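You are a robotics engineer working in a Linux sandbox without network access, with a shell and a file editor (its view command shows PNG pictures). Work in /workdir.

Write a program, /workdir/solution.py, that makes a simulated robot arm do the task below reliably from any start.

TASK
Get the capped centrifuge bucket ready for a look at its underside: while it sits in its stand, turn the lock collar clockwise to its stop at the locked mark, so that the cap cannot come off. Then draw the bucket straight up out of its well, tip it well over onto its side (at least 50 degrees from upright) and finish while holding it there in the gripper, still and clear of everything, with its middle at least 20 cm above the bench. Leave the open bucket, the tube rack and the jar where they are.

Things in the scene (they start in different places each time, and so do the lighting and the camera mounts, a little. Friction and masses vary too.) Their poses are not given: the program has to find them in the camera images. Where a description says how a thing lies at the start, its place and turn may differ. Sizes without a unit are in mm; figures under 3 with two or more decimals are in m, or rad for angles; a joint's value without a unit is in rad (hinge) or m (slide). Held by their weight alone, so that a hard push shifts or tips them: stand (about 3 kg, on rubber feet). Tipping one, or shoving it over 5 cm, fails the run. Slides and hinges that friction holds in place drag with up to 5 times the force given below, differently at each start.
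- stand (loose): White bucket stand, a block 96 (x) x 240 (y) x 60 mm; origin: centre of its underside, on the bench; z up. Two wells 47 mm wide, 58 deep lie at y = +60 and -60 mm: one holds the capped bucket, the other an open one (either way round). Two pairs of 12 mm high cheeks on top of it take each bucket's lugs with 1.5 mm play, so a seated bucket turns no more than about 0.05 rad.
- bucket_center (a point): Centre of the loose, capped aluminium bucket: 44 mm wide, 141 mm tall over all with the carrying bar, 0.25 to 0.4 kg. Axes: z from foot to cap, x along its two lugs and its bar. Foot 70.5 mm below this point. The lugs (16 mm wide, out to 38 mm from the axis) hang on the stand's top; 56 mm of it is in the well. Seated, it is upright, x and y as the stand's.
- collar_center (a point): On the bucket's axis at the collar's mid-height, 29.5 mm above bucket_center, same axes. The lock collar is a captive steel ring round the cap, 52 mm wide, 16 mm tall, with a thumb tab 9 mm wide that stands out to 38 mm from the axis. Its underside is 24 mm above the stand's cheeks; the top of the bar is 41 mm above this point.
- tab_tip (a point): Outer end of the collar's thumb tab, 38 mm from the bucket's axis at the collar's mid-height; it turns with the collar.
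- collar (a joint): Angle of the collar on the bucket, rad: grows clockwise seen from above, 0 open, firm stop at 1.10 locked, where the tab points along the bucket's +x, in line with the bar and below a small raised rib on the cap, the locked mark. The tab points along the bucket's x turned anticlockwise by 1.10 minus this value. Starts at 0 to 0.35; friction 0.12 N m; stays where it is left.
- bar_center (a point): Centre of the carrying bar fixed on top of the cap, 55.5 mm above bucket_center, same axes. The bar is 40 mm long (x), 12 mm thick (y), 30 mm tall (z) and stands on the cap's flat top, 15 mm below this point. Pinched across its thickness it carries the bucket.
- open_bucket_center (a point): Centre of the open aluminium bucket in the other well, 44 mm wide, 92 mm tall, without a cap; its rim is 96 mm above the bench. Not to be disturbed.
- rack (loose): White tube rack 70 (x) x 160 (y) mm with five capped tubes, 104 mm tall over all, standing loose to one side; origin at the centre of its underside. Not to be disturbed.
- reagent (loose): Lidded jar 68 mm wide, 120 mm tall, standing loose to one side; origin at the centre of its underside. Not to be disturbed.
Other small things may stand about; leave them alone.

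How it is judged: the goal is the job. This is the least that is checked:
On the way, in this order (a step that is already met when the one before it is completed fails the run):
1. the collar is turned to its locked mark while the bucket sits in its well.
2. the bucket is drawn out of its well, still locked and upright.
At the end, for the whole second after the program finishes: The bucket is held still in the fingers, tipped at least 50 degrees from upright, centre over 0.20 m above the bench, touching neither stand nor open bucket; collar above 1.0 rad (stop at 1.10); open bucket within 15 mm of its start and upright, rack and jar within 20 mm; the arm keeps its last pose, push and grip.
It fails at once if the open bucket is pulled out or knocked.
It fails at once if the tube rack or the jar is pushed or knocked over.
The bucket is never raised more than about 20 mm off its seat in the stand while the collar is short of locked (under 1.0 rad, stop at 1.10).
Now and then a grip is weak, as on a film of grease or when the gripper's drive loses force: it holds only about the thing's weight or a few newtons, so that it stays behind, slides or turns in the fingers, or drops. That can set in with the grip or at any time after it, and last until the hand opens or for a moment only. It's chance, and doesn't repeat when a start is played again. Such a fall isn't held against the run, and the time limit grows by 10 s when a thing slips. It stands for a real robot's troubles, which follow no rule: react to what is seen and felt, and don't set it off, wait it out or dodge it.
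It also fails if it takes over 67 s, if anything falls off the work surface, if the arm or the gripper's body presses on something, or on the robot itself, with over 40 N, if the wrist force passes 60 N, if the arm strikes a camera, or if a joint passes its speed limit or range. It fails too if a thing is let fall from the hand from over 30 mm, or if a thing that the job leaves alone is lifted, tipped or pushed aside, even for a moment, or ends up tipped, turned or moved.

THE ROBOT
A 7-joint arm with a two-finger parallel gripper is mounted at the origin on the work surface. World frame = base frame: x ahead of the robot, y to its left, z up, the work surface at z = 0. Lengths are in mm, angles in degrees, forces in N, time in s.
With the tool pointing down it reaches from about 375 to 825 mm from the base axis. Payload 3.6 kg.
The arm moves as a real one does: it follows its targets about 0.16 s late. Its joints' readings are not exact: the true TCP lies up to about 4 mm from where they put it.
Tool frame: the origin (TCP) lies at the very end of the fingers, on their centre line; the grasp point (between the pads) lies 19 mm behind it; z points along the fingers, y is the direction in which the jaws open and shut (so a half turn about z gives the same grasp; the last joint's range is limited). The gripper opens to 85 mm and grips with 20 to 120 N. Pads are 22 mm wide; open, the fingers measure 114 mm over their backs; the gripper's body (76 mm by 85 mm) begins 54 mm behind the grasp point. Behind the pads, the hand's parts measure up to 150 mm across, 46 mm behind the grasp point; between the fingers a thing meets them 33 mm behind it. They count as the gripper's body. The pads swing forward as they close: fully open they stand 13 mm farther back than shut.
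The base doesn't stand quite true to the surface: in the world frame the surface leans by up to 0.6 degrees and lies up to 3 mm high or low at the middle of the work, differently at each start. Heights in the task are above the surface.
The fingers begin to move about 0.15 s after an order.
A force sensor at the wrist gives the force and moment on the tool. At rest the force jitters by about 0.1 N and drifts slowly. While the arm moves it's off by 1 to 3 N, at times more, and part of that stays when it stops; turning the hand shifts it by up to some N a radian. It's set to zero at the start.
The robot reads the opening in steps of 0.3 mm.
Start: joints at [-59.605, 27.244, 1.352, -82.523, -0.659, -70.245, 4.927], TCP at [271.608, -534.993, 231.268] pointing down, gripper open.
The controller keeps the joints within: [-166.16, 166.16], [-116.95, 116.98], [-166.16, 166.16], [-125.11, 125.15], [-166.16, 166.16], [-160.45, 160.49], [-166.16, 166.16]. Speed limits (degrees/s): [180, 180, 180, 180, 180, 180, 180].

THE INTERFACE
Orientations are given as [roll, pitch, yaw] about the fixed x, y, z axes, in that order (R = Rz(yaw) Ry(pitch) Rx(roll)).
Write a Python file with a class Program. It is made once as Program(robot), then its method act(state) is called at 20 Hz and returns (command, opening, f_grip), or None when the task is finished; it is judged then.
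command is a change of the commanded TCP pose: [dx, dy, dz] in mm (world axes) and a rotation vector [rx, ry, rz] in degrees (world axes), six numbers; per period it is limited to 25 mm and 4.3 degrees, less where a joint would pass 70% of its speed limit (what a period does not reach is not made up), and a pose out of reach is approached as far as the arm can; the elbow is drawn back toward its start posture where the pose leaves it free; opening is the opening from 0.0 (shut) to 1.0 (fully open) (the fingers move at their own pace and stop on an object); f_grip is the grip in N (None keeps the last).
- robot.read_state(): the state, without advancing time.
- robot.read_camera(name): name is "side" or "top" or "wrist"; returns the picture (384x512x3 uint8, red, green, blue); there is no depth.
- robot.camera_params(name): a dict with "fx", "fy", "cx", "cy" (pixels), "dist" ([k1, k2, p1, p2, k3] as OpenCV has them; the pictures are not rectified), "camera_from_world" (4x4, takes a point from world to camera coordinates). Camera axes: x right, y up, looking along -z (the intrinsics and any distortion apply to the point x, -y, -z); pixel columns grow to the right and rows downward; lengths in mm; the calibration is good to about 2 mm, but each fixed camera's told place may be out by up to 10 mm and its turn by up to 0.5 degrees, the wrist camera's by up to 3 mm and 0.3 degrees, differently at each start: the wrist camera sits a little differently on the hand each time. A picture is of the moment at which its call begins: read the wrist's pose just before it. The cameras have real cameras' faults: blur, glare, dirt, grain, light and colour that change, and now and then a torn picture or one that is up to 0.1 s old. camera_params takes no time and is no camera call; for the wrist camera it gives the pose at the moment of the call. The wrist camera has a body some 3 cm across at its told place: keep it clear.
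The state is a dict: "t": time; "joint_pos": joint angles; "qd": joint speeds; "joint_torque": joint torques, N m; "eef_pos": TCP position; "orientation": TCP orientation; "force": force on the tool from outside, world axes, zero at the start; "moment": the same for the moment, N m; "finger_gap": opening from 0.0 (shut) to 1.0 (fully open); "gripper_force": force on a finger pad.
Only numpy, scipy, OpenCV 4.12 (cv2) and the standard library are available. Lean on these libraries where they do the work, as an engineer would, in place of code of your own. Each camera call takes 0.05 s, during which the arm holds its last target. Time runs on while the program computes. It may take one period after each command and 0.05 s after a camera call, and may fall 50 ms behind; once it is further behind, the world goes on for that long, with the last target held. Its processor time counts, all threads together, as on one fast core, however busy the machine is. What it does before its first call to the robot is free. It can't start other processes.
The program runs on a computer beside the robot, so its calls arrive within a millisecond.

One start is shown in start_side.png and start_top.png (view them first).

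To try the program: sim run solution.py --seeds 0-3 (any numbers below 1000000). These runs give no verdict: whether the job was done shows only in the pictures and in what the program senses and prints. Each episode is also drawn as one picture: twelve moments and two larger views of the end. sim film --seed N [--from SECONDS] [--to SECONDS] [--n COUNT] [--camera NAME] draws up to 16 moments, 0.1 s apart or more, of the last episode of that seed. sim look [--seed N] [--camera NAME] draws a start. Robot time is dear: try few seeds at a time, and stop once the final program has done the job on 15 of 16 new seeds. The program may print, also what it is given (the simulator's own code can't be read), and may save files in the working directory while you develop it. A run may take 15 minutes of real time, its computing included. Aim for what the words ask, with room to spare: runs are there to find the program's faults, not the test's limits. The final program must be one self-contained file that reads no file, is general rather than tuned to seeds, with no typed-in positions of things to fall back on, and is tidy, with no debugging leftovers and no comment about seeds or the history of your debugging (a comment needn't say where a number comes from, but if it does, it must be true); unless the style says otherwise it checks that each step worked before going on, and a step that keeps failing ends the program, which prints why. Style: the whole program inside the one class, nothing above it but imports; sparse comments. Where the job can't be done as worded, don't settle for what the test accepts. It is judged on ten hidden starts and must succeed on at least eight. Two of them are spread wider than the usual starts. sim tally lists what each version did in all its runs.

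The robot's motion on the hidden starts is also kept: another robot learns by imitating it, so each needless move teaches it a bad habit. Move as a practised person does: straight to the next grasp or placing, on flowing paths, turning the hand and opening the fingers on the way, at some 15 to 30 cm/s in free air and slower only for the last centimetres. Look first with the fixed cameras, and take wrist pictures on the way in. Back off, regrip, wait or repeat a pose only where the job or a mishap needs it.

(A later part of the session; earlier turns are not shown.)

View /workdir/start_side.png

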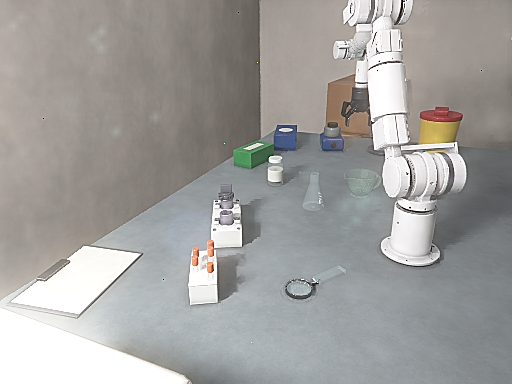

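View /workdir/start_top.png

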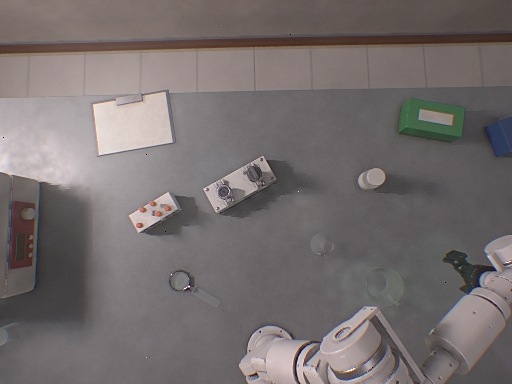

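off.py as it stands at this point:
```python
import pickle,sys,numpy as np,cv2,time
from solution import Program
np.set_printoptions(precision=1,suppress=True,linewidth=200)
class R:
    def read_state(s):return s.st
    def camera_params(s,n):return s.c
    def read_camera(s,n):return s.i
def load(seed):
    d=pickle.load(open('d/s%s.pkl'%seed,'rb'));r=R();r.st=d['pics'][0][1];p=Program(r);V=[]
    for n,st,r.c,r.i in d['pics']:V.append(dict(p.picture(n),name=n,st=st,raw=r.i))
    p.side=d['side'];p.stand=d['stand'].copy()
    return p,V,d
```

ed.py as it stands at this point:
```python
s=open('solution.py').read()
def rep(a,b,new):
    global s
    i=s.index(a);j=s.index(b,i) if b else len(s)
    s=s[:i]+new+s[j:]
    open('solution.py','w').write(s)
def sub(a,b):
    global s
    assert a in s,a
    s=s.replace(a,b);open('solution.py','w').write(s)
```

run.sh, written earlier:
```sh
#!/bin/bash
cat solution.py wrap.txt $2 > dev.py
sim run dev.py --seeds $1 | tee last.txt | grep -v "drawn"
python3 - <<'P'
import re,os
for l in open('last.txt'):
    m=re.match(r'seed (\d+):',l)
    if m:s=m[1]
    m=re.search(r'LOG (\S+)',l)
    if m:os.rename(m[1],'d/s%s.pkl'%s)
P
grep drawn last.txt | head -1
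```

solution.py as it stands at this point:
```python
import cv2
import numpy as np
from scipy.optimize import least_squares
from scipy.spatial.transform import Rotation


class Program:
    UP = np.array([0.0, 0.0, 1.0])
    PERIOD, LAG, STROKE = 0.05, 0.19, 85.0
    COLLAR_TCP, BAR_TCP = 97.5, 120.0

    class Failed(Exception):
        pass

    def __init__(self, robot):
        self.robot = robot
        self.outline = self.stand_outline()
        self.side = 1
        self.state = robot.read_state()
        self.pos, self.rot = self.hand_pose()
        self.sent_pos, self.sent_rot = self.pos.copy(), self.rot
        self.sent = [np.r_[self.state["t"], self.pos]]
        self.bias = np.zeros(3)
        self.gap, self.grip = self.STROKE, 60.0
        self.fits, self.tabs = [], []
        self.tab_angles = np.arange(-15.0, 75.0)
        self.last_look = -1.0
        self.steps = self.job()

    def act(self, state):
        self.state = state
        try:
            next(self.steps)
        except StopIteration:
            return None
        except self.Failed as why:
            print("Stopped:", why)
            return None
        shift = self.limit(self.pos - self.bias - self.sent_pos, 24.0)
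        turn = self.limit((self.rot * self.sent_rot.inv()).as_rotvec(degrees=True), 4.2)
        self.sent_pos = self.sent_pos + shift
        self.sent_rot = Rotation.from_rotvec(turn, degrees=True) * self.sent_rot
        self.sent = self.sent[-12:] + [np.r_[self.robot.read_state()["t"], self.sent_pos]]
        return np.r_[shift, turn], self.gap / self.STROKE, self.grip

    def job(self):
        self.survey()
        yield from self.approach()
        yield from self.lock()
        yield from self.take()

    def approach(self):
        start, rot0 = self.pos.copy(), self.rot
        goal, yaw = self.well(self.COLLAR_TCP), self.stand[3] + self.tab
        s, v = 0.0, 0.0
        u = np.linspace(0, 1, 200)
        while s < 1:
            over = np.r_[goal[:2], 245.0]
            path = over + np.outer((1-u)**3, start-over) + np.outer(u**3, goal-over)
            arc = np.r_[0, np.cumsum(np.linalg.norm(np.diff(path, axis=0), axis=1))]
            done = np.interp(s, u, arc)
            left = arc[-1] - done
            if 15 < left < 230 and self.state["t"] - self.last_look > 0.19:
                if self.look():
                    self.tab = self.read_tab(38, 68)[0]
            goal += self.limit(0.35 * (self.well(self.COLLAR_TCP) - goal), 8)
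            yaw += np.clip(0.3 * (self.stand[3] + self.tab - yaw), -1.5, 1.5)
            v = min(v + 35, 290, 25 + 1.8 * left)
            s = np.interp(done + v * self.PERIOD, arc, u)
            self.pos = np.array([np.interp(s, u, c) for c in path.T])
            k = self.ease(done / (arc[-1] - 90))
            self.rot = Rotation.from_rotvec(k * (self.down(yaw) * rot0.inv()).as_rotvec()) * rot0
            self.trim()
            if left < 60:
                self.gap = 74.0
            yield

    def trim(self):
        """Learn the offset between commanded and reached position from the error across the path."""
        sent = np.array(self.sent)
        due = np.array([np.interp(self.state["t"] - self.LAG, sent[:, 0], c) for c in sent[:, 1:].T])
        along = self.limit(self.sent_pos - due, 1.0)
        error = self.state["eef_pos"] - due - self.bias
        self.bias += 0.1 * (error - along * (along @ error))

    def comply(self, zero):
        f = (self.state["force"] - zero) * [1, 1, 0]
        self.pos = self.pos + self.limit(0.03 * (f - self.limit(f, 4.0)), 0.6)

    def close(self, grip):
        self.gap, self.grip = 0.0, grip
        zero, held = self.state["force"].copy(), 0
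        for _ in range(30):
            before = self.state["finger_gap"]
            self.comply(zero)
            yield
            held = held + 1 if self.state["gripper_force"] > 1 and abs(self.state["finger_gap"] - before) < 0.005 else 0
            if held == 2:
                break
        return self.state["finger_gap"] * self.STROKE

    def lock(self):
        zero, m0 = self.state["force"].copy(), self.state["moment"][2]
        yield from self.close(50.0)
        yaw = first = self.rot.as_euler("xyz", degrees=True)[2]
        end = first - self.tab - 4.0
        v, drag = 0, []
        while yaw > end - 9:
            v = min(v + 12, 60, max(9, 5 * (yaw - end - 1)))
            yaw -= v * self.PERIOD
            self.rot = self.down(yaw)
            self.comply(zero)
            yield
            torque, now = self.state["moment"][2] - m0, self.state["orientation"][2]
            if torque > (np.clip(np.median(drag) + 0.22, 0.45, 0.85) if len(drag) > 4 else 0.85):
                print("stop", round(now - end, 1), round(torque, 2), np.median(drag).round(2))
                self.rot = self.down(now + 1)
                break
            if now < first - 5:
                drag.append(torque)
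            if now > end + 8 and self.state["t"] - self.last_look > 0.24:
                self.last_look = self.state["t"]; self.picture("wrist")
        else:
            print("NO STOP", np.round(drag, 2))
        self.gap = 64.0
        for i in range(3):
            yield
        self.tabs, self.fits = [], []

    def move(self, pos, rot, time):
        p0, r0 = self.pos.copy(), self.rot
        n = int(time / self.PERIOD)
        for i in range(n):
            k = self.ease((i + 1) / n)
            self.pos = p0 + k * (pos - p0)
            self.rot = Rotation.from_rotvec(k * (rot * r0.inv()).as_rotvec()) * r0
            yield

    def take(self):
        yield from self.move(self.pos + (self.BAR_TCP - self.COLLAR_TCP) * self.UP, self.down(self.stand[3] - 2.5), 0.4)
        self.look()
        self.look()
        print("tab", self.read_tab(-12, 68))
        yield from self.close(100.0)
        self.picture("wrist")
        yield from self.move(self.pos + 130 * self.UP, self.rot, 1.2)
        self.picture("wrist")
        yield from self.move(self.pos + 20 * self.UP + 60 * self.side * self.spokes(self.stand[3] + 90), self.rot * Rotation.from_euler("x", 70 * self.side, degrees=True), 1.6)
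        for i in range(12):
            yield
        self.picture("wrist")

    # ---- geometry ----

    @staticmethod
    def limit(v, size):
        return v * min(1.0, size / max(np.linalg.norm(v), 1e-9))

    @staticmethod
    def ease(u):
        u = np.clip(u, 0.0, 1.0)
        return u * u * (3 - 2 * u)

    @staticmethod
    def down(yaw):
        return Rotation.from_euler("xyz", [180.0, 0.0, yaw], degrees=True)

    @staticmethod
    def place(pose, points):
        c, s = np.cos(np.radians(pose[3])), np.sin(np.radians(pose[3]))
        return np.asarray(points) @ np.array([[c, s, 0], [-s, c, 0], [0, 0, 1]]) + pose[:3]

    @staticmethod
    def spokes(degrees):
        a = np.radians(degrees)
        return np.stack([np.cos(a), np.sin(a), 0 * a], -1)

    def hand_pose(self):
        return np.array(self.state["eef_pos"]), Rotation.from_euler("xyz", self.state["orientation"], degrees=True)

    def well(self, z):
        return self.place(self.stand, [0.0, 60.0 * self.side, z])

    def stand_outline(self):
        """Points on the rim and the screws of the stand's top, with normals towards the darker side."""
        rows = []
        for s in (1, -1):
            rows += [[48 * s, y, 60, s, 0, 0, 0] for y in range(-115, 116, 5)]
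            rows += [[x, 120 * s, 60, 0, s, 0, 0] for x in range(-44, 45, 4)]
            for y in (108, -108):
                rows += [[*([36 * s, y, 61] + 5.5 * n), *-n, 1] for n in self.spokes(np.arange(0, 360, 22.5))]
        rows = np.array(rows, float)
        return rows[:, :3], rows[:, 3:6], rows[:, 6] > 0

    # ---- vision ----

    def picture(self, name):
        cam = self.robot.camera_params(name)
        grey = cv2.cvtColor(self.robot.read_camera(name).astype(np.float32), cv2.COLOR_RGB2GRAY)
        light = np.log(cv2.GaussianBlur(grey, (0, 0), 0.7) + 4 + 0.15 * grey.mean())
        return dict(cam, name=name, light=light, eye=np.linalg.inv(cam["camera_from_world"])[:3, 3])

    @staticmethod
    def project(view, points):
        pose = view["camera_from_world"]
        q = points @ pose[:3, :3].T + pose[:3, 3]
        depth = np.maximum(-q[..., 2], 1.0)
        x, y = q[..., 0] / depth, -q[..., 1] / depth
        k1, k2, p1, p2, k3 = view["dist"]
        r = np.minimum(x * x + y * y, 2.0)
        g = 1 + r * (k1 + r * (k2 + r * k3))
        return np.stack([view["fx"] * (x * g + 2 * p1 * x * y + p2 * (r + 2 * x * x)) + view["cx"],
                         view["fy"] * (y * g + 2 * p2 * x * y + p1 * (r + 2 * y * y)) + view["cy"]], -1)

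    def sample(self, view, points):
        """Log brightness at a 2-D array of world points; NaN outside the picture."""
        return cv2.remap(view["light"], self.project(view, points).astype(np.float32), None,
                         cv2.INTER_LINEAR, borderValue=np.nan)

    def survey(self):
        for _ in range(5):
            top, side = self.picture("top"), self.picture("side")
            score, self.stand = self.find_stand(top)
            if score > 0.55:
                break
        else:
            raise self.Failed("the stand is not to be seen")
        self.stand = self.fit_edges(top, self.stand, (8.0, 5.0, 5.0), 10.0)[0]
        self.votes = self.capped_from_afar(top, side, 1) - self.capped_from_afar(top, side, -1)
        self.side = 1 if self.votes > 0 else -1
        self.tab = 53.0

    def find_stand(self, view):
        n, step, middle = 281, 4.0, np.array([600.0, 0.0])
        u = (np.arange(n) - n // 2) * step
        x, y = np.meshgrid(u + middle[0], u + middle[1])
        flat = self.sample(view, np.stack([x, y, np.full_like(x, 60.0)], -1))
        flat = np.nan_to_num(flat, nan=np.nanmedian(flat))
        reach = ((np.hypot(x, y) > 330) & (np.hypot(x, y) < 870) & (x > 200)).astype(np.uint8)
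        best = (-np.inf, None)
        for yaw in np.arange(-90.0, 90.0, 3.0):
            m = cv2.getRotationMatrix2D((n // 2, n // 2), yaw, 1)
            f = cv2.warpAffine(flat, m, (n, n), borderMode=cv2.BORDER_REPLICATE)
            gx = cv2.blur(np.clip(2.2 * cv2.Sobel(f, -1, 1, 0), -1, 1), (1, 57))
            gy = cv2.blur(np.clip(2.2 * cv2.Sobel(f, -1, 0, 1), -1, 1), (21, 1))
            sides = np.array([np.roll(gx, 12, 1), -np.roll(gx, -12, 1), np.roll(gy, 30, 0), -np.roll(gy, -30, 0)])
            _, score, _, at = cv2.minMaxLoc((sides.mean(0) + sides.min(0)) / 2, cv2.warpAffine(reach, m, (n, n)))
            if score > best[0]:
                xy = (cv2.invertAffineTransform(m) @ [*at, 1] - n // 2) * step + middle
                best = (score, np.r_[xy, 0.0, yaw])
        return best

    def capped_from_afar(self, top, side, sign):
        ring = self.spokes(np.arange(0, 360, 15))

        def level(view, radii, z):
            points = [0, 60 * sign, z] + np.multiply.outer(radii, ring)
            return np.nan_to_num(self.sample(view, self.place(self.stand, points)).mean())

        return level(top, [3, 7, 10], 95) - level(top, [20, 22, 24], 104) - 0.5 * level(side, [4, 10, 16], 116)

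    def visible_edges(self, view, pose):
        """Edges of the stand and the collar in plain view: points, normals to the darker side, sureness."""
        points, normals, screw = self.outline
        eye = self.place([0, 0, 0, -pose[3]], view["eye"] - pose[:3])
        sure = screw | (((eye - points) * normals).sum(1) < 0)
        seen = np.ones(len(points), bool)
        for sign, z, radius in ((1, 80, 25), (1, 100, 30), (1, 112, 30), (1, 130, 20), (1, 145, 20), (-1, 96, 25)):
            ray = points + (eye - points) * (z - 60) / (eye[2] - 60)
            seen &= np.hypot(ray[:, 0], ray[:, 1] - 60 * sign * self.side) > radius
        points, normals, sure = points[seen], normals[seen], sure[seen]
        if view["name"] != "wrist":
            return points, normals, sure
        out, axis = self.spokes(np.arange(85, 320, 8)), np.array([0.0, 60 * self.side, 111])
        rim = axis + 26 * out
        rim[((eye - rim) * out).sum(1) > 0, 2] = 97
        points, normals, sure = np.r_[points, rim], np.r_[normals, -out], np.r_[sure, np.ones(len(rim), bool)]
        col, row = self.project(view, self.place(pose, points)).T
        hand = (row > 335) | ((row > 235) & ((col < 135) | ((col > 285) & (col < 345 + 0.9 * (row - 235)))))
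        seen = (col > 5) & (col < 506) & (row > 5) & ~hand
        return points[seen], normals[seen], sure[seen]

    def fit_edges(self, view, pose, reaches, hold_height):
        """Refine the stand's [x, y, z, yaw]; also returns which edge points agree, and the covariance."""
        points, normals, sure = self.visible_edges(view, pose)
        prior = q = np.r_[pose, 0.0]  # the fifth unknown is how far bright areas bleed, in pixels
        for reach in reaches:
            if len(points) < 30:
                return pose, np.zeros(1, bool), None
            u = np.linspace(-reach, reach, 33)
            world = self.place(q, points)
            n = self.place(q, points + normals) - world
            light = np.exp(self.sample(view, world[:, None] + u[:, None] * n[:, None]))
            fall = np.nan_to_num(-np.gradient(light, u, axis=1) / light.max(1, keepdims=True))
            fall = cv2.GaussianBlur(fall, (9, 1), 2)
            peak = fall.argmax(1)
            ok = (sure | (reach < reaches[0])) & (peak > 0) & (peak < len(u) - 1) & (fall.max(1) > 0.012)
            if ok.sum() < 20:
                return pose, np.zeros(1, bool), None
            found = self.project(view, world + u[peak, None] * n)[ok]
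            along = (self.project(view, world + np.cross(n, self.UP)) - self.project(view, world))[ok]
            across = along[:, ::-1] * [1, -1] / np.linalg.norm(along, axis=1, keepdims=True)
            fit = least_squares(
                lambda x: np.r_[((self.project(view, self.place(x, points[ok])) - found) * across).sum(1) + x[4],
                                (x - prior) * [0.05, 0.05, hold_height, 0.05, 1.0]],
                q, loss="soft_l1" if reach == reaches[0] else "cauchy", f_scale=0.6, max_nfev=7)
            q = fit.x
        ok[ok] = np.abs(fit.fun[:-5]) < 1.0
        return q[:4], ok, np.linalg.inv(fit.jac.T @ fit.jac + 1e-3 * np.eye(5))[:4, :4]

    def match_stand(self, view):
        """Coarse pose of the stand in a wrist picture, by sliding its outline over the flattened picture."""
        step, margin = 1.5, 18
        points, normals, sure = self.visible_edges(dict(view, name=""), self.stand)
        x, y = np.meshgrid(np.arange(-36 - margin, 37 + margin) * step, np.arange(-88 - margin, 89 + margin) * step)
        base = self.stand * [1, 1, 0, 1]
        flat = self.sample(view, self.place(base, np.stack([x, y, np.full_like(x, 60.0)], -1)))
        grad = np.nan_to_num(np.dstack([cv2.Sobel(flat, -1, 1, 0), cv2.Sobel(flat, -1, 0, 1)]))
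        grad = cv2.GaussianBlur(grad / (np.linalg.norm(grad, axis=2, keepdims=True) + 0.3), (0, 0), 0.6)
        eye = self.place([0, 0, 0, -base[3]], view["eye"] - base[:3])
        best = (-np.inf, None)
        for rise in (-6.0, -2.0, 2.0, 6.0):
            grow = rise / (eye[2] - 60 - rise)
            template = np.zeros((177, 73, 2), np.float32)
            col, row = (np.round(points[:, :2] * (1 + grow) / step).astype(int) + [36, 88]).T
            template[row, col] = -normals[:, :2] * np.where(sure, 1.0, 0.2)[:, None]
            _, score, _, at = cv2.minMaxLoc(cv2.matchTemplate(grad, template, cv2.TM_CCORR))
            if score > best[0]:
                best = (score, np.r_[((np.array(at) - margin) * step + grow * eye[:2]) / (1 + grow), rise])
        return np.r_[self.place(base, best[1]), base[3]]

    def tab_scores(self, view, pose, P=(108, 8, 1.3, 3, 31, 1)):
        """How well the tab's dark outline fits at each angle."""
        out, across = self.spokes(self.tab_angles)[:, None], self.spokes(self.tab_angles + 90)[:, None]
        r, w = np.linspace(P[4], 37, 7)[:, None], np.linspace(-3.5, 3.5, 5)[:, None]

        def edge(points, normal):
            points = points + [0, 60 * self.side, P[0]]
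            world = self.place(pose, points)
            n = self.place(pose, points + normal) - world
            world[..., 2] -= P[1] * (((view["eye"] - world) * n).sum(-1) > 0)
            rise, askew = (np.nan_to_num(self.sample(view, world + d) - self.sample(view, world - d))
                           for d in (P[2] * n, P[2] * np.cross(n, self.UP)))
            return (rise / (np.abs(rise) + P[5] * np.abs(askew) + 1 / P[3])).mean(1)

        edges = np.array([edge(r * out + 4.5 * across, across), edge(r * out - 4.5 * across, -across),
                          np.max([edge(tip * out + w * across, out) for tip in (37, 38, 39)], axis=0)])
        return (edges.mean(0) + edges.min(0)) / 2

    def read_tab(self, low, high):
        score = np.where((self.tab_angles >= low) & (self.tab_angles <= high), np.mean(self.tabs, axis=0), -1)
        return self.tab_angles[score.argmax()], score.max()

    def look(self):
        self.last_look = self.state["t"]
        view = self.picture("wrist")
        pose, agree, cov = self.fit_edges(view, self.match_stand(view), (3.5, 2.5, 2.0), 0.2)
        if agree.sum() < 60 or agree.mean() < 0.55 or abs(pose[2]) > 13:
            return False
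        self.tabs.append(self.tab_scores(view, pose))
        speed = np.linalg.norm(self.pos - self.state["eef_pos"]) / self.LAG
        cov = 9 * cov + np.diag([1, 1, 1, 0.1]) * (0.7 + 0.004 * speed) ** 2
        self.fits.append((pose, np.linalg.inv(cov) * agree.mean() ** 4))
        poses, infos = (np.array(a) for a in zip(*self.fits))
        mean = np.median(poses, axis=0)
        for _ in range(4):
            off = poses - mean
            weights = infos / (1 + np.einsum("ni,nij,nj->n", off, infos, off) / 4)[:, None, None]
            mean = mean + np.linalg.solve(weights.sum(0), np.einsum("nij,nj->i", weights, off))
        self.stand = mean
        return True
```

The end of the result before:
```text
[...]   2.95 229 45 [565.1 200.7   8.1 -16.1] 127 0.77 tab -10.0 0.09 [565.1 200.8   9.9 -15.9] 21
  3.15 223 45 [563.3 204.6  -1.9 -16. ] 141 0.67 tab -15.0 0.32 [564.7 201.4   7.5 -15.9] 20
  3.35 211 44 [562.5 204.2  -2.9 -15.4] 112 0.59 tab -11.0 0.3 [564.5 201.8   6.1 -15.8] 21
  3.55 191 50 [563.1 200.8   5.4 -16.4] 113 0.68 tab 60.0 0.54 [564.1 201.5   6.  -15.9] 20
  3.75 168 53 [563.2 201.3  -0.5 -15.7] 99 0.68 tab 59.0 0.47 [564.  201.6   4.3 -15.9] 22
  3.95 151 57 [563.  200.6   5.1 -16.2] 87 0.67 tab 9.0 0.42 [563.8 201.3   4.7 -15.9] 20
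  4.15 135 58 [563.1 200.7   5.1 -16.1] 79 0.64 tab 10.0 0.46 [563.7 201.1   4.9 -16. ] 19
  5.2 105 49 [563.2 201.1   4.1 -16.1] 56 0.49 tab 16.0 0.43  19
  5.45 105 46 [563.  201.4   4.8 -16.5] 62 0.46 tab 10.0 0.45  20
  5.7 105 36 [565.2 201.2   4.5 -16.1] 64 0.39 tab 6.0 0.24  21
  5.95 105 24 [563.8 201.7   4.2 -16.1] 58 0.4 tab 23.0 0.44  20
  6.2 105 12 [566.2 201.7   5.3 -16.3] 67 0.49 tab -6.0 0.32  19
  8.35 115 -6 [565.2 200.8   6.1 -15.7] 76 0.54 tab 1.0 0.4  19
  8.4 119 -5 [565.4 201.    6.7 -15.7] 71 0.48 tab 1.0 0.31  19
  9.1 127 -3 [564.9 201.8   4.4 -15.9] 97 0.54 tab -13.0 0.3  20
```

```bash
cd /workdir; mkdir -p old; cp d/s*.pkl old/; cat > x_touch.txt <<'E'
def _job(s):
    s.survey()
    yield from s.approach()
    for gap in (74,55):
        s.gap=gap
        for i in range(10): yield
        f0=s.state['force'][2]
        while s.state['force'][2]-f0<6 and s.pos[2]>s.stand[2]+80:
            s.pos=s.pos-[0,0,0.4]; yield
        print(gap,'z',s.state['eef_pos'][2]-s.stand[2],s.stand,s.state['force'][2]-f0)
        s.pos=s.pos+[0,0,6]
        o=[]
        for i in range(6):
            yield
            o.append(round(s.state['force'][2]-f0,1))
        print(np.array(o))
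Program.job=_job
E
./run.sh 0,5,7 x_touch.txt; cp old/*.pkl d/
cat > t6.py <<'E'
from off import *
ims=[]
for s,ts in ((0,(3.1,3.7,7.1)),(7,(3.75,4.15,8.4)),(1,(3.8,6.1)),(6,(2.8,))):
    p,V,d=load(s);it=iter(V);p.picture=lambda n:next(it);p.survey()
    for v in V[2:-5]:
        if round(v['st']['t'],2) in ts:
            pose,n,cov=p.fit_edges(v,m:=p.match_stand(v),(3.5,2.5,2),.2)
            P=p.visible_edges(v,m)[0];im=v['raw'];im=(255*(im/im.max())**.6).astype(np.uint8)
            im=cv2.resize(im[...,::-1],None,fx=1.5,fy=1.5,interpolation=cv2.INTER_CUBIC)
            for q,k in zip(p.project(v,p.place(pose,P)),n):cv2.circle(im,tuple(np.round((q+.5)*1.5-.5).astype(int)),1,(0,255,0) if k else (0,0,255),-1)
            ims.append(im[40:,100:720])
cv2.imwrite('pics/z.png',np.vstack([np.hstack(ims[i:i+3]) for i in range(0,9,3)]))
E
python3 t6.py
```

View /workdir/pics/z.png

```text
seed 0: ran (10.25 s)
  peaks (forces smoothed over 0.04 s; joint_speed as a share of its limit): {'wrist_N': 1.82, 'joint_speed': 0.15}
  printed:
    74 z 80.88938927994401 [545.18738873  55.0344205    8.35821363 -28.14356093] -0.044189387136002234
    [-0.3 -0.3 -0.1  0.1 -0.3 -0.7]
    55 z 81.5153551610894 [545.18738873  55.0344205    8.35821363 -28.14356093] 0.2571515023808711
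    [ 0.  -0.1 -0.2  0.4  0.2  0. ]
    LOG d/r_110926.pkl side 1 0.21 [545.2  55.    8.4 -28.1] gap 55.1 F [-7.1 -5.3 -0.2] M [-0.18  0.25  0.08] q [ 14.  33.   2. -95.  -2. -52. -16.]
seed 5: ran (9.95 s)
  peaks (forces smoothed over 0.04 s; joint_speed as a share of its limit): {'wrist_N': 1.91, 'joint_speed': 0.2}
  printed:
    74 z 81.5219701027025 [681.60108528  11.59689005  -0.7935635  -12.88767823] -0.33512622695785343
    [-0.2 -0.6 -0.4 -0.8 -0.8 -0.7]
    55 z 82.7300248055329 [681.60108528  11.59689005  -0.7935635  -12.88767823] 0.12789611665696493
    [ 0.2  0.3  0.2 -0.   0.2  0.3]
    LOG d/r_49318.pkl side -1 -0.62 [681.6  11.6  -0.8 -12.9] gap 55.1 F [-1.  -3.5  0. ] M [-0.22  0.05  0.16] q [ -3.  42.   5. -81.  -4. -58. -41.]
seed 7: ran (10.7 s)
  peaks (forces smoothed over 0.04 s; joint_speed as a share of its limit): {'wrist_N': 1.74, 'joint_speed': 0.17}
  printed:
    74 z 80.93570492417408 [563.88218054 201.15833893   4.97550709 -15.90626347] -0.30068349744187484
    [-0.2 -0.4 -0.1  0.1 -0.4 -0. ]
    55 z 81.83686386644365 [563.88218054 201.15833893   4.97550709 -15.90626347] 0.9121718621319885
    [ 0.6 -0.  -0.5  0.1 -0.  -0.1]
    LOG d/r_81786.pkl side 1 0.24 [563.9 201.2   5.  -15.9] gap 55.1 F [-2.8  0.4 -0.7] M [-0.02 -0.01  0.05] q [ 26.  38.   4. -87.  -3. -55. -13.]
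3 run
seed 0 drawn, picture: /workdir/pics/film_28_0.png
```

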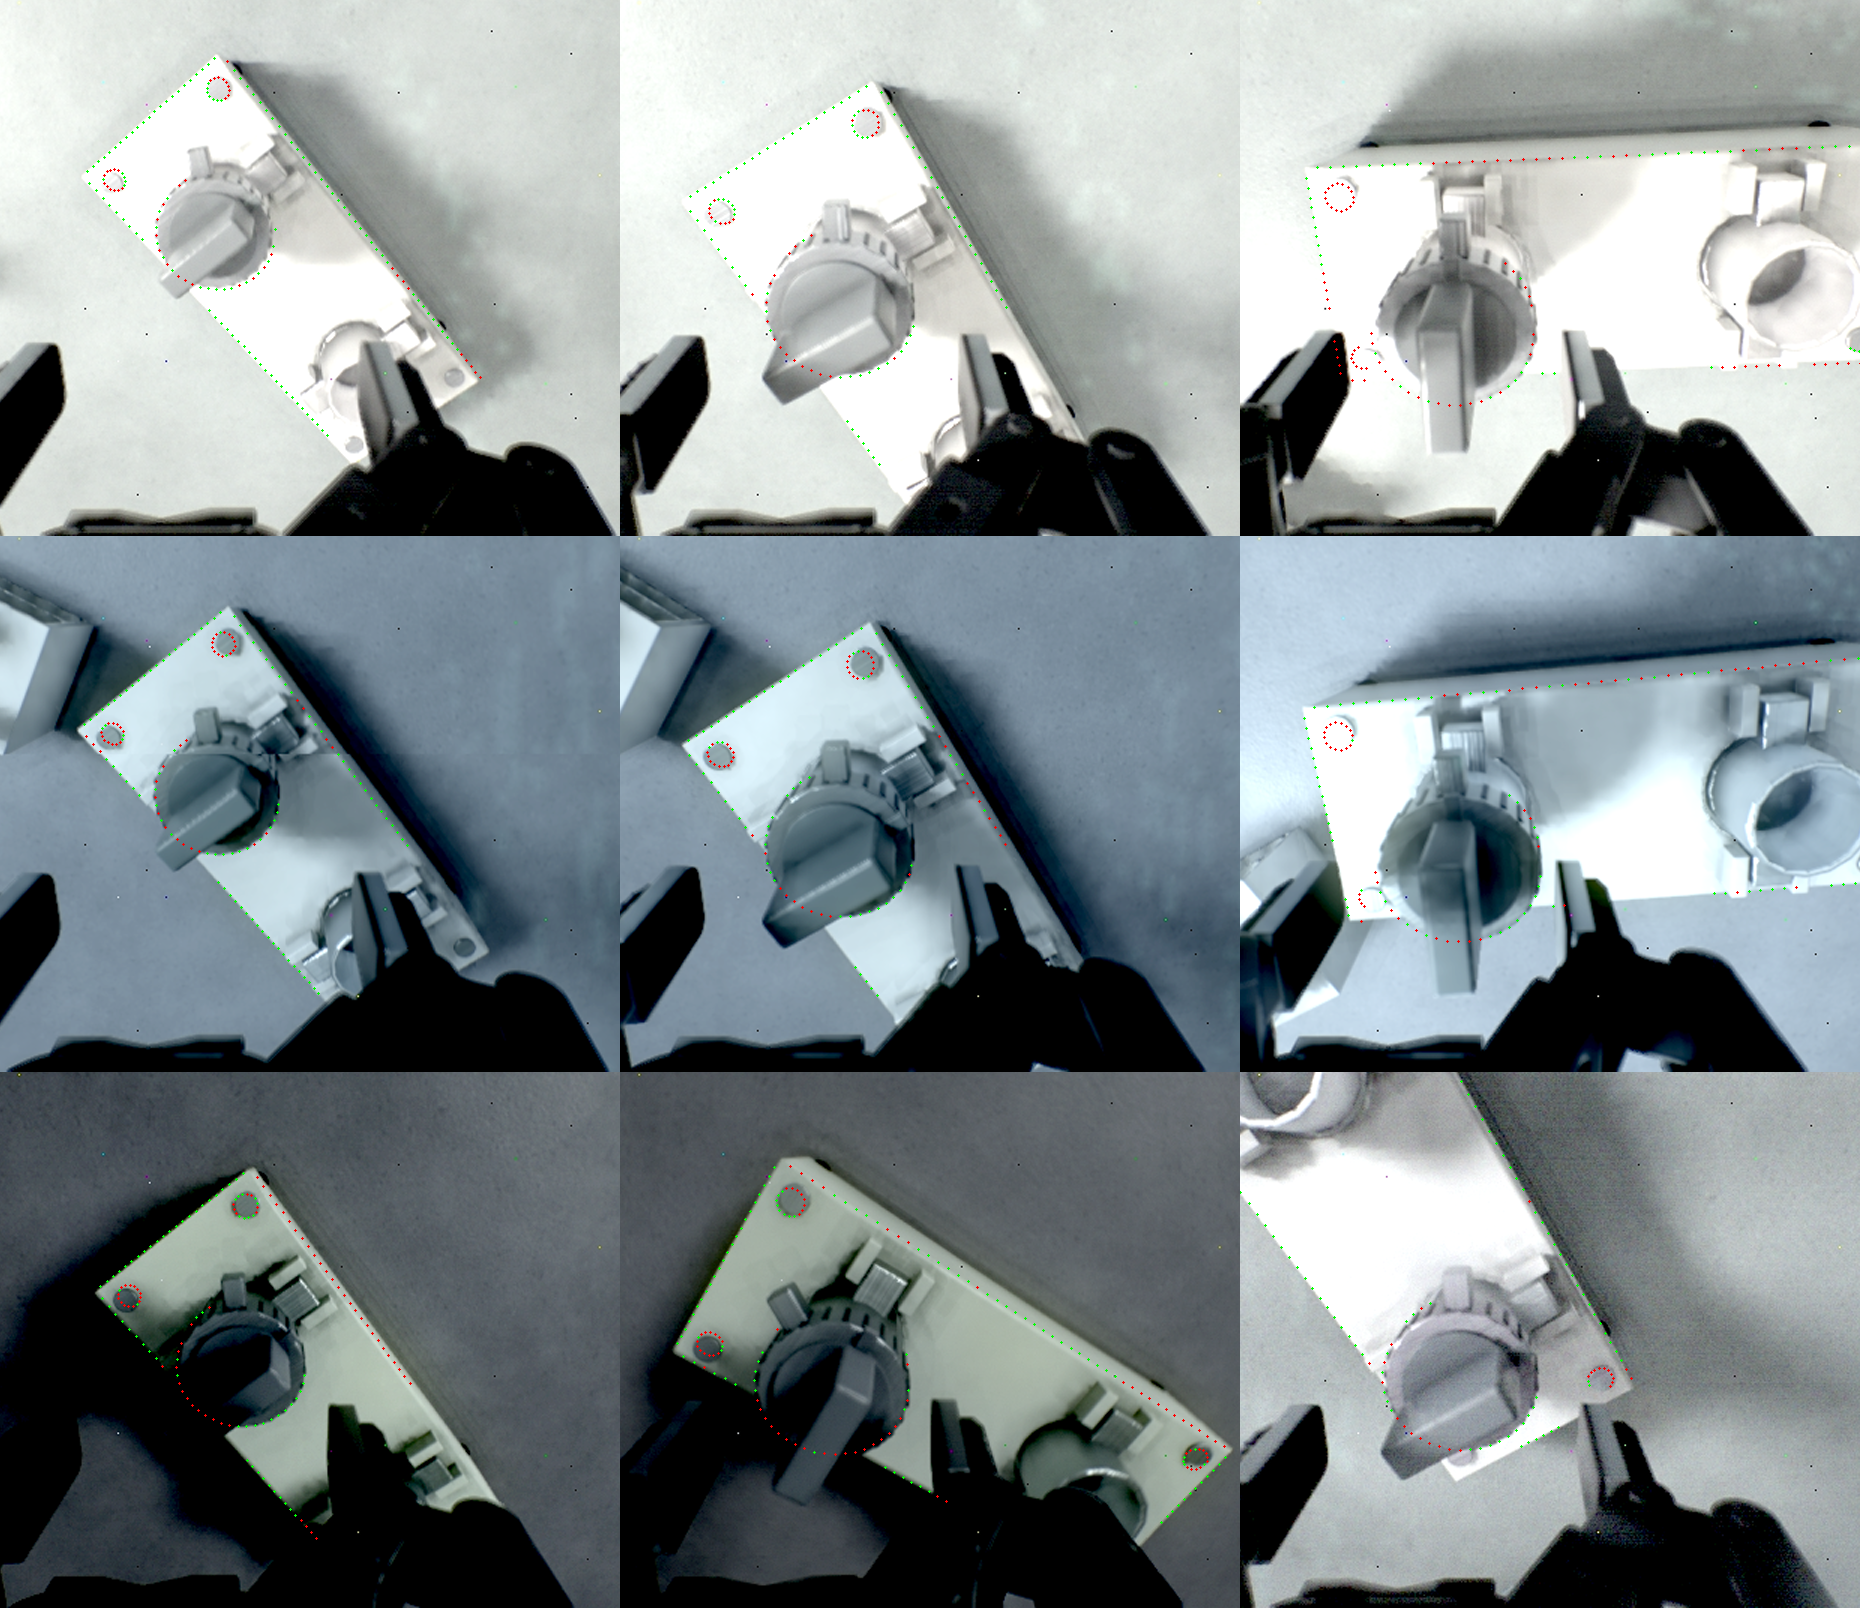

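```bash
cd /workdir; cat > t7.py <<'E'
from off import *
import itertools
data=[]
truth={}
for s in range(8):
    p,V,d=load(s);it=iter(V);p.picture=lambda n:next(it);p.survey();F=[]
    for v in V[2:-5]:
        p.picture=lambda n:v;p.state=v['st'];p.pos=v['st']['eef_pos'];p.look()
    for v in V[2:-5]:
        m=p.match_stand(v);pose,n,cov=p.fit_edges(v,m,(3.5,2.5,2),.2)
        if n.mean()>.42 and n.sum()>50:F.append((v,pose))
    data.append((s,p,F,d))
def outline(x,y,z,r):
    rows=[]
    for s in (1,-1):
        rows+=[[48*s,k,60,s,0,0,0] for k in range(-115,116,5)]+[[k,120*s,60,0,s,0,0] for k in range(-44,45,4)]
        for k in (y,-y):rows+=[[*([x*s,k,z]+r*n),*-n,1] for n in Program.spokes(np.arange(0,360,22.5))]
    rows=np.array(rows,float);return rows[:,:3],rows[:,3:6],rows[:,6]>0
for g in [(36,108,61,5.5),(37,108,61,5.5),(37,109,61,5.5),(36,109,61,5.5),(37,109,61,6),(37,108,61,6),(36,108,61,6),(37,108,60,5.5),(37,108,62,5.5),(38,108,61,5.5),(37,107,61,5.5)]:
    a=[]
    for s,p,F,d in data:
        p.outline=outline(*g)
        a+=[p.fit_edges(v,pose,(2.5,2),.2)[1].mean() for v,pose in F]
    print(g,round(np.mean(a),3))
pickle.dump([(s,p.side,F,d['log']) for s,p,F,d in data],open('d/tabset.pk','wb'))
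E
python3 t7.py
cat > t8.py <<'E'
from off import *
import itertools
p,_,_=load(0);D=pickle.load(open('d/tabset.pk','rb'));S=[]
for s,side,F,log in D:
    p.side=side;L=[l for l in log if l[5]=='lock'];t0,t1=L[0][0]['t'],L[-1][0]['t']
    A=[(v,q) for v,q in F if v['st']['t']<t0 and v['st']['eef_pos'][2]<215]
    sc=np.mean([p.tab_scores(v,q) for v,q in A],0);sc[p.tab_angles<38]=-1;a=p.tab_angles[sc.argmax()]
    turned=L[0][0]['orientation'][2]-L[-1][0]['orientation'][2]
    print(s,a,sc.max(),'turned',round(turned,1))
    a={1:60,7:60}.get(s,turned-3)
    for v,q in F:
        t=v['st']['t']
        if t<t0 and v['st']['eef_pos'][2]<215:S.append((side,v,q,a,0))
        elif t>t1:S.append((side,v,q,60 if s==1 else -1,1))
R_=[]
for P in itertools.product((107,109,111),(5,9),(.8,1.3),(3,10),(29,32),(1,3)):
    r=[[],[]]
    for side,v,q,a,k in S:
        p.side=side;sc=p.tab_scores(v,q,P);near=abs(p.tab_angles-a)<=5
        r[k].append(sc[near].max()-sc[~near&(abs(p.tab_angles-a)>7)&(p.tab_angles>=(-6 if k else 39))&(p.tab_angles<68)].max())
    R_.append((np.mean(np.array(r[0])>0)+np.mean(np.array(r[1])>0),np.mean(r[0]),np.mean(r[1]),P))
for r in sorted(R_,reverse=True)[:12]:print(np.round(r[:3],3).tolist(),r[3])
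E
python3 t8.py
```

```text
(36, 108, 61, 5.5) 0.631
(37, 108, 61, 5.5) 0.649
(37, 109, 61, 5.5) 0.637
(36, 109, 61, 5.5) 0.62
(37, 109, 61, 6) 0.636
(37, 108, 61, 6) 0.658
(36, 108, 61, 6) 0.622
(37, 108, 60, 5.5) 0.653
(37, 108, 62, 5.5) 0.652
(38, 108, 61, 5.5) 0.658
(37, 107, 61, 5.5) 0.654
0 61.0 0.25571343 turned 64.2
1 38.0 0.24268845 turned 8.9
2 54.0 0.28238946 turned 56.1
3 44.0 0.38153905 turned 46.7
4 44.0 0.25804216 turned 47.9
5 57.0 0.37939343 turned 61.3
6 60.0 0.13968863 turned 63.9
7 59.0 0.3045764 turned 60.4
[1.927, 0.23, 0.171] (107, 9, 0.8, 10, 32, 3)
[1.901, 0.29, 0.208] (107, 9, 0.8, 10, 32, 1)
[1.901, 0.213, 0.191] (109, 9, 0.8, 10, 32, 3)
[1.901, 0.164, 0.155] (109, 9, 0.8, 3, 32, 3)
[1.897, 0.249, 0.245] (111, 9, 0.8, 10, 32, 1)
[1.897, 0.174, 0.137] (107, 9, 0.8, 3, 32, 3)
[1.897, 0.155, 0.157] (111, 9, 0.8, 3, 32, 3)
[1.872, 0.202, 0.186] (111, 9, 0.8, 10, 32, 3)
[1.872, 0.181, 0.192] (111, 9, 0.8, 3, 32, 1)
[1.85, 0.22, 0.17] (107, 9, 1.3, 10, 32, 3)
[1.85, 0.208, 0.158] (107, 9, 0.8, 3, 32, 1)
[1.85, 0.174, 0.146] (107, 9, 1.3, 3, 32, 3)
```

```bash
cd /workdir; sed -i 's/itertools.product(.*):/itertools.product((107,108,110),(7,9,11),(.6,.8),(10,20),(32,),(2,3)):/' t8.py; python3 t8.py | tail -12 | head -6
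python3 - <<'E'
from ed import *
sub("for y in (108, -108)","for y in (107.5, -107.5)");sub("[36 * s, y, 61] + 5.5 * n","[37.5 * s, y, 61] + 5.8 * n")
rep("    def tab_scores(","    def read_tab",'''    def edge_strength(self, view, world, normals):
        """Near 1 where a clean edge brightens along the normal, near -1 where it darkens."""
        rise, askew = (np.nan_to_num(self.sample(view, world + d) - self.sample(view, world - d))
                       for d in (0.8 * normals, 0.8 * np.cross(normals, self.UP)))
        return rise / (np.abs(rise) + 2.5 * np.abs(askew) + 0.08)

    def cap_evidence(self, view, pose, sign):
        """Above zero if this well shows a collar and a bar, below zero if it shows an open rim."""
        def strength(points, normals):
            world = self.place(pose, points + [0, 60 * sign, 0])
            n = self.place([0, 0, 0, pose[3]], normals)
            band = world + np.multiply.outer([-1.5, -0.5, 0.5, 1.5], n)
            return np.abs(self.edge_strength(view, band, n)).max(0).mean()

        ring = self.spokes(np.arange(0, 360, 8))
        bar = np.array([[x, 6 * s, 145, 0, s, 0] for x in range(-18, 19, 3) for s in (1, -1)], float)
        capped = (strength(26 * ring + 112 * self.UP, ring) + strength(bar[:, :3], bar[:, 3:])) / 2
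        return capped - strength(21 * ring + 96 * self.UP, ring)

    def tab_scores(self, view, pose):
        """How well the tab's dark outline fits at each of TAB_ANGLES."""
        out, across = self.spokes(self.TAB_ANGLES)[:, None], self.spokes(self.TAB_ANGLES + 90)[:, None]
        r, w = np.linspace(32, 37, 7)[:, None], np.linspace(-3.5, 3.5, 5)[:, None]

        def edge(points, normals):
            world = self.place(pose, points + [0, 60 * self.side, 107.5])
            n = self.place([0, 0, 0, pose[3]], normals)
            world[..., 2] -= 9 * (((view["eye"] - world) * n).sum(-1) > 0)
            return self.edge_strength(view, world, n).mean(1)

        edges = np.array([edge(r * out + 4.5 * across, across), edge(r * out - 4.5 * across, -across),
                          np.max([edge(tip * out + w * across, out) for tip in (37, 38, 39)], axis=0)])
        return (edges.mean(0) + edges.min(0)) / 2

''')
sub("        self.tab_angles = np.arange(-15.0, 75.0)\n","");sub("self.tab_angles","self.TAB_ANGLES")
sub("    COLLAR_TCP,","    TAB_ANGLES = np.arange(-8.0, 69.0)\n    COLLAR_TCP,")
E
cat > t9.py <<'E'
from off import *
np.set_printoptions(precision=2)
p,_,_=load(0);D=pickle.load(open('d/tabset.pk','rb'))
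for s,side,F,log in D:
    print(s,np.array([v['st']['eef_pos'][2] for v,q in F]).round())
    for k in (side,-side):print('  ',np.array([p.cap_evidence(v,q,k) for v,q in F]))
import glob
for f in sorted(glob.glob('d/p0_*')):
    d=pickle.load(open(f,'rb'));V={}
    for n in('top','side'):p.robot.c,p.robot.i=d[n][0],d[n][1][0];V[n]=Program.picture(p,n)
    p.picture=lambda n:V[n];p.survey();print(round(p.votes,2),end=' ')
E
python3 t9.py
```

```text
[1.974, 0.277, 0.205] (107, 9, 0.6, 20, 32, 2)
[1.974, 0.271, 0.228] (108, 9, 0.6, 20, 32, 2)
[1.974, 0.27, 0.222] (107, 7, 0.6, 20, 32, 2)
[1.974, 0.259, 0.209] (110, 11, 0.8, 20, 32, 2)
[1.974, 0.254, 0.193] (107, 9, 0.6, 10, 32, 2)
[1.974, 0.249, 0.214] (108, 9, 0.6, 10, 32, 2)
0 [234. 231. 224. 211. 191. 170. 151. 136. 106. 106. 121. 124.]
   [-0.27 -0.02  0.02  0.1   0.16  0.18  0.27  0.3   0.13 -0.12  0.04  0.02]
   [-0.18 -0.2  -0.29 -0.16 -0.08 -0.22 -0.19 -0.08  0.   -0.3  -0.25 -0.25]
1 [233. 229. 224. 213. 196. 175. 159. 144. 111. 111. 122. 125. 133.]
   [ 0.   -0.02  0.04  0.19  0.2   0.19  0.04  0.1  -0.12 -0.04  0.24  0.18 -0.12]
   [-0.34 -0.39 -0.35 -0.42 -0.3  -0.17 -0.06 -0.03  0.   -0.   -0.24 -0.34 -0.41]
2 [235. 231. 224. 211. 189. 168. 148. 133. 100. 100. 100. 100. 100. 113. 117. 123.]
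   [0.02 0.13 0.16 0.32 0.22 0.18 0.22 0.26 0.27 0.25 0.25 0.2  0.29 0.16 0.14 0.02]
   [-0.32 -0.24 -0.31 -0.31 -0.11 -0.28 -0.08 -0.02 -0.06 -0.11 -0.35 -0.44 -0.52 -0.41 -0.36 -0.45]
3 [236. 232. 226. 213. 192. 167. 146. 131.  98.  98.  98.  98.  98. 112. 116. 121.]
   [-0.07 -0.02  0.31  0.43  0.28  0.25  0.26  0.24  0.28  0.31  0.28  0.42  0.35  0.35  0.28  0.06]
   [-0.33 -0.29 -0.33 -0.28 -0.14 -0.15 -0.13 -0.06 -0.01 -0.06 -0.26 -0.57 -0.47 -0.54 -0.41 -0.38]
4 [235. 231. 225. 212. 192. 170. 151. 135. 118. 124.]
   [-0.13  0.07  0.05  0.07  0.14  0.2   0.23  0.26 -0.03 -0.08]
   [-0.32 -0.27 -0.32 -0.28 -0.32 -0.12 -0.01 -0.01 -0.4  -0.39]
5 [232. 224. 209. 186. 164. 143. 128.  97.  97. 110. 114. 120.]
   [ 0.13  0.35  0.39  0.28  0.18  0.22  0.25  0.33  0.31  0.4   0.4  -0.09]
   [ 0.    0.   -0.15 -0.25 -0.26 -0.3  -0.38  0.    0.   -0.24 -0.27 -0.3 ]
6 [237. 236. 230. 217. 194. 168. 146. 130.  99.  99. 113. 122.]
   [ 0.03  0.1   0.08 -0.1   0.11  0.13  0.15  0.22  0.28  0.15  0.13  0.06]
   [ 0.   -0.04 -0.18 -0.19 -0.25 -0.2  -0.17 -0.25 -0.18 -0.17 -0.07 -0.15]
7 [233. 229. 223. 211. 191. 168. 151. 135. 105. 105. 115. 119. 127.]
   [-0.07  0.07  0.07  0.11  0.22  0.21  0.29  0.3   0.29  0.28  0.22  0.1   0.01]
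   [-0.36 -0.27 -0.27 -0.3  -0.08 -0.23  0.01 -0.02 -0.01 -0.01 -0.54 -0.5  -0.39]
0.21 0.51 0.57 0.54 0.17 -0.62 -0.42 0.23 -0.6 0.35 -0.39 -0.55
```

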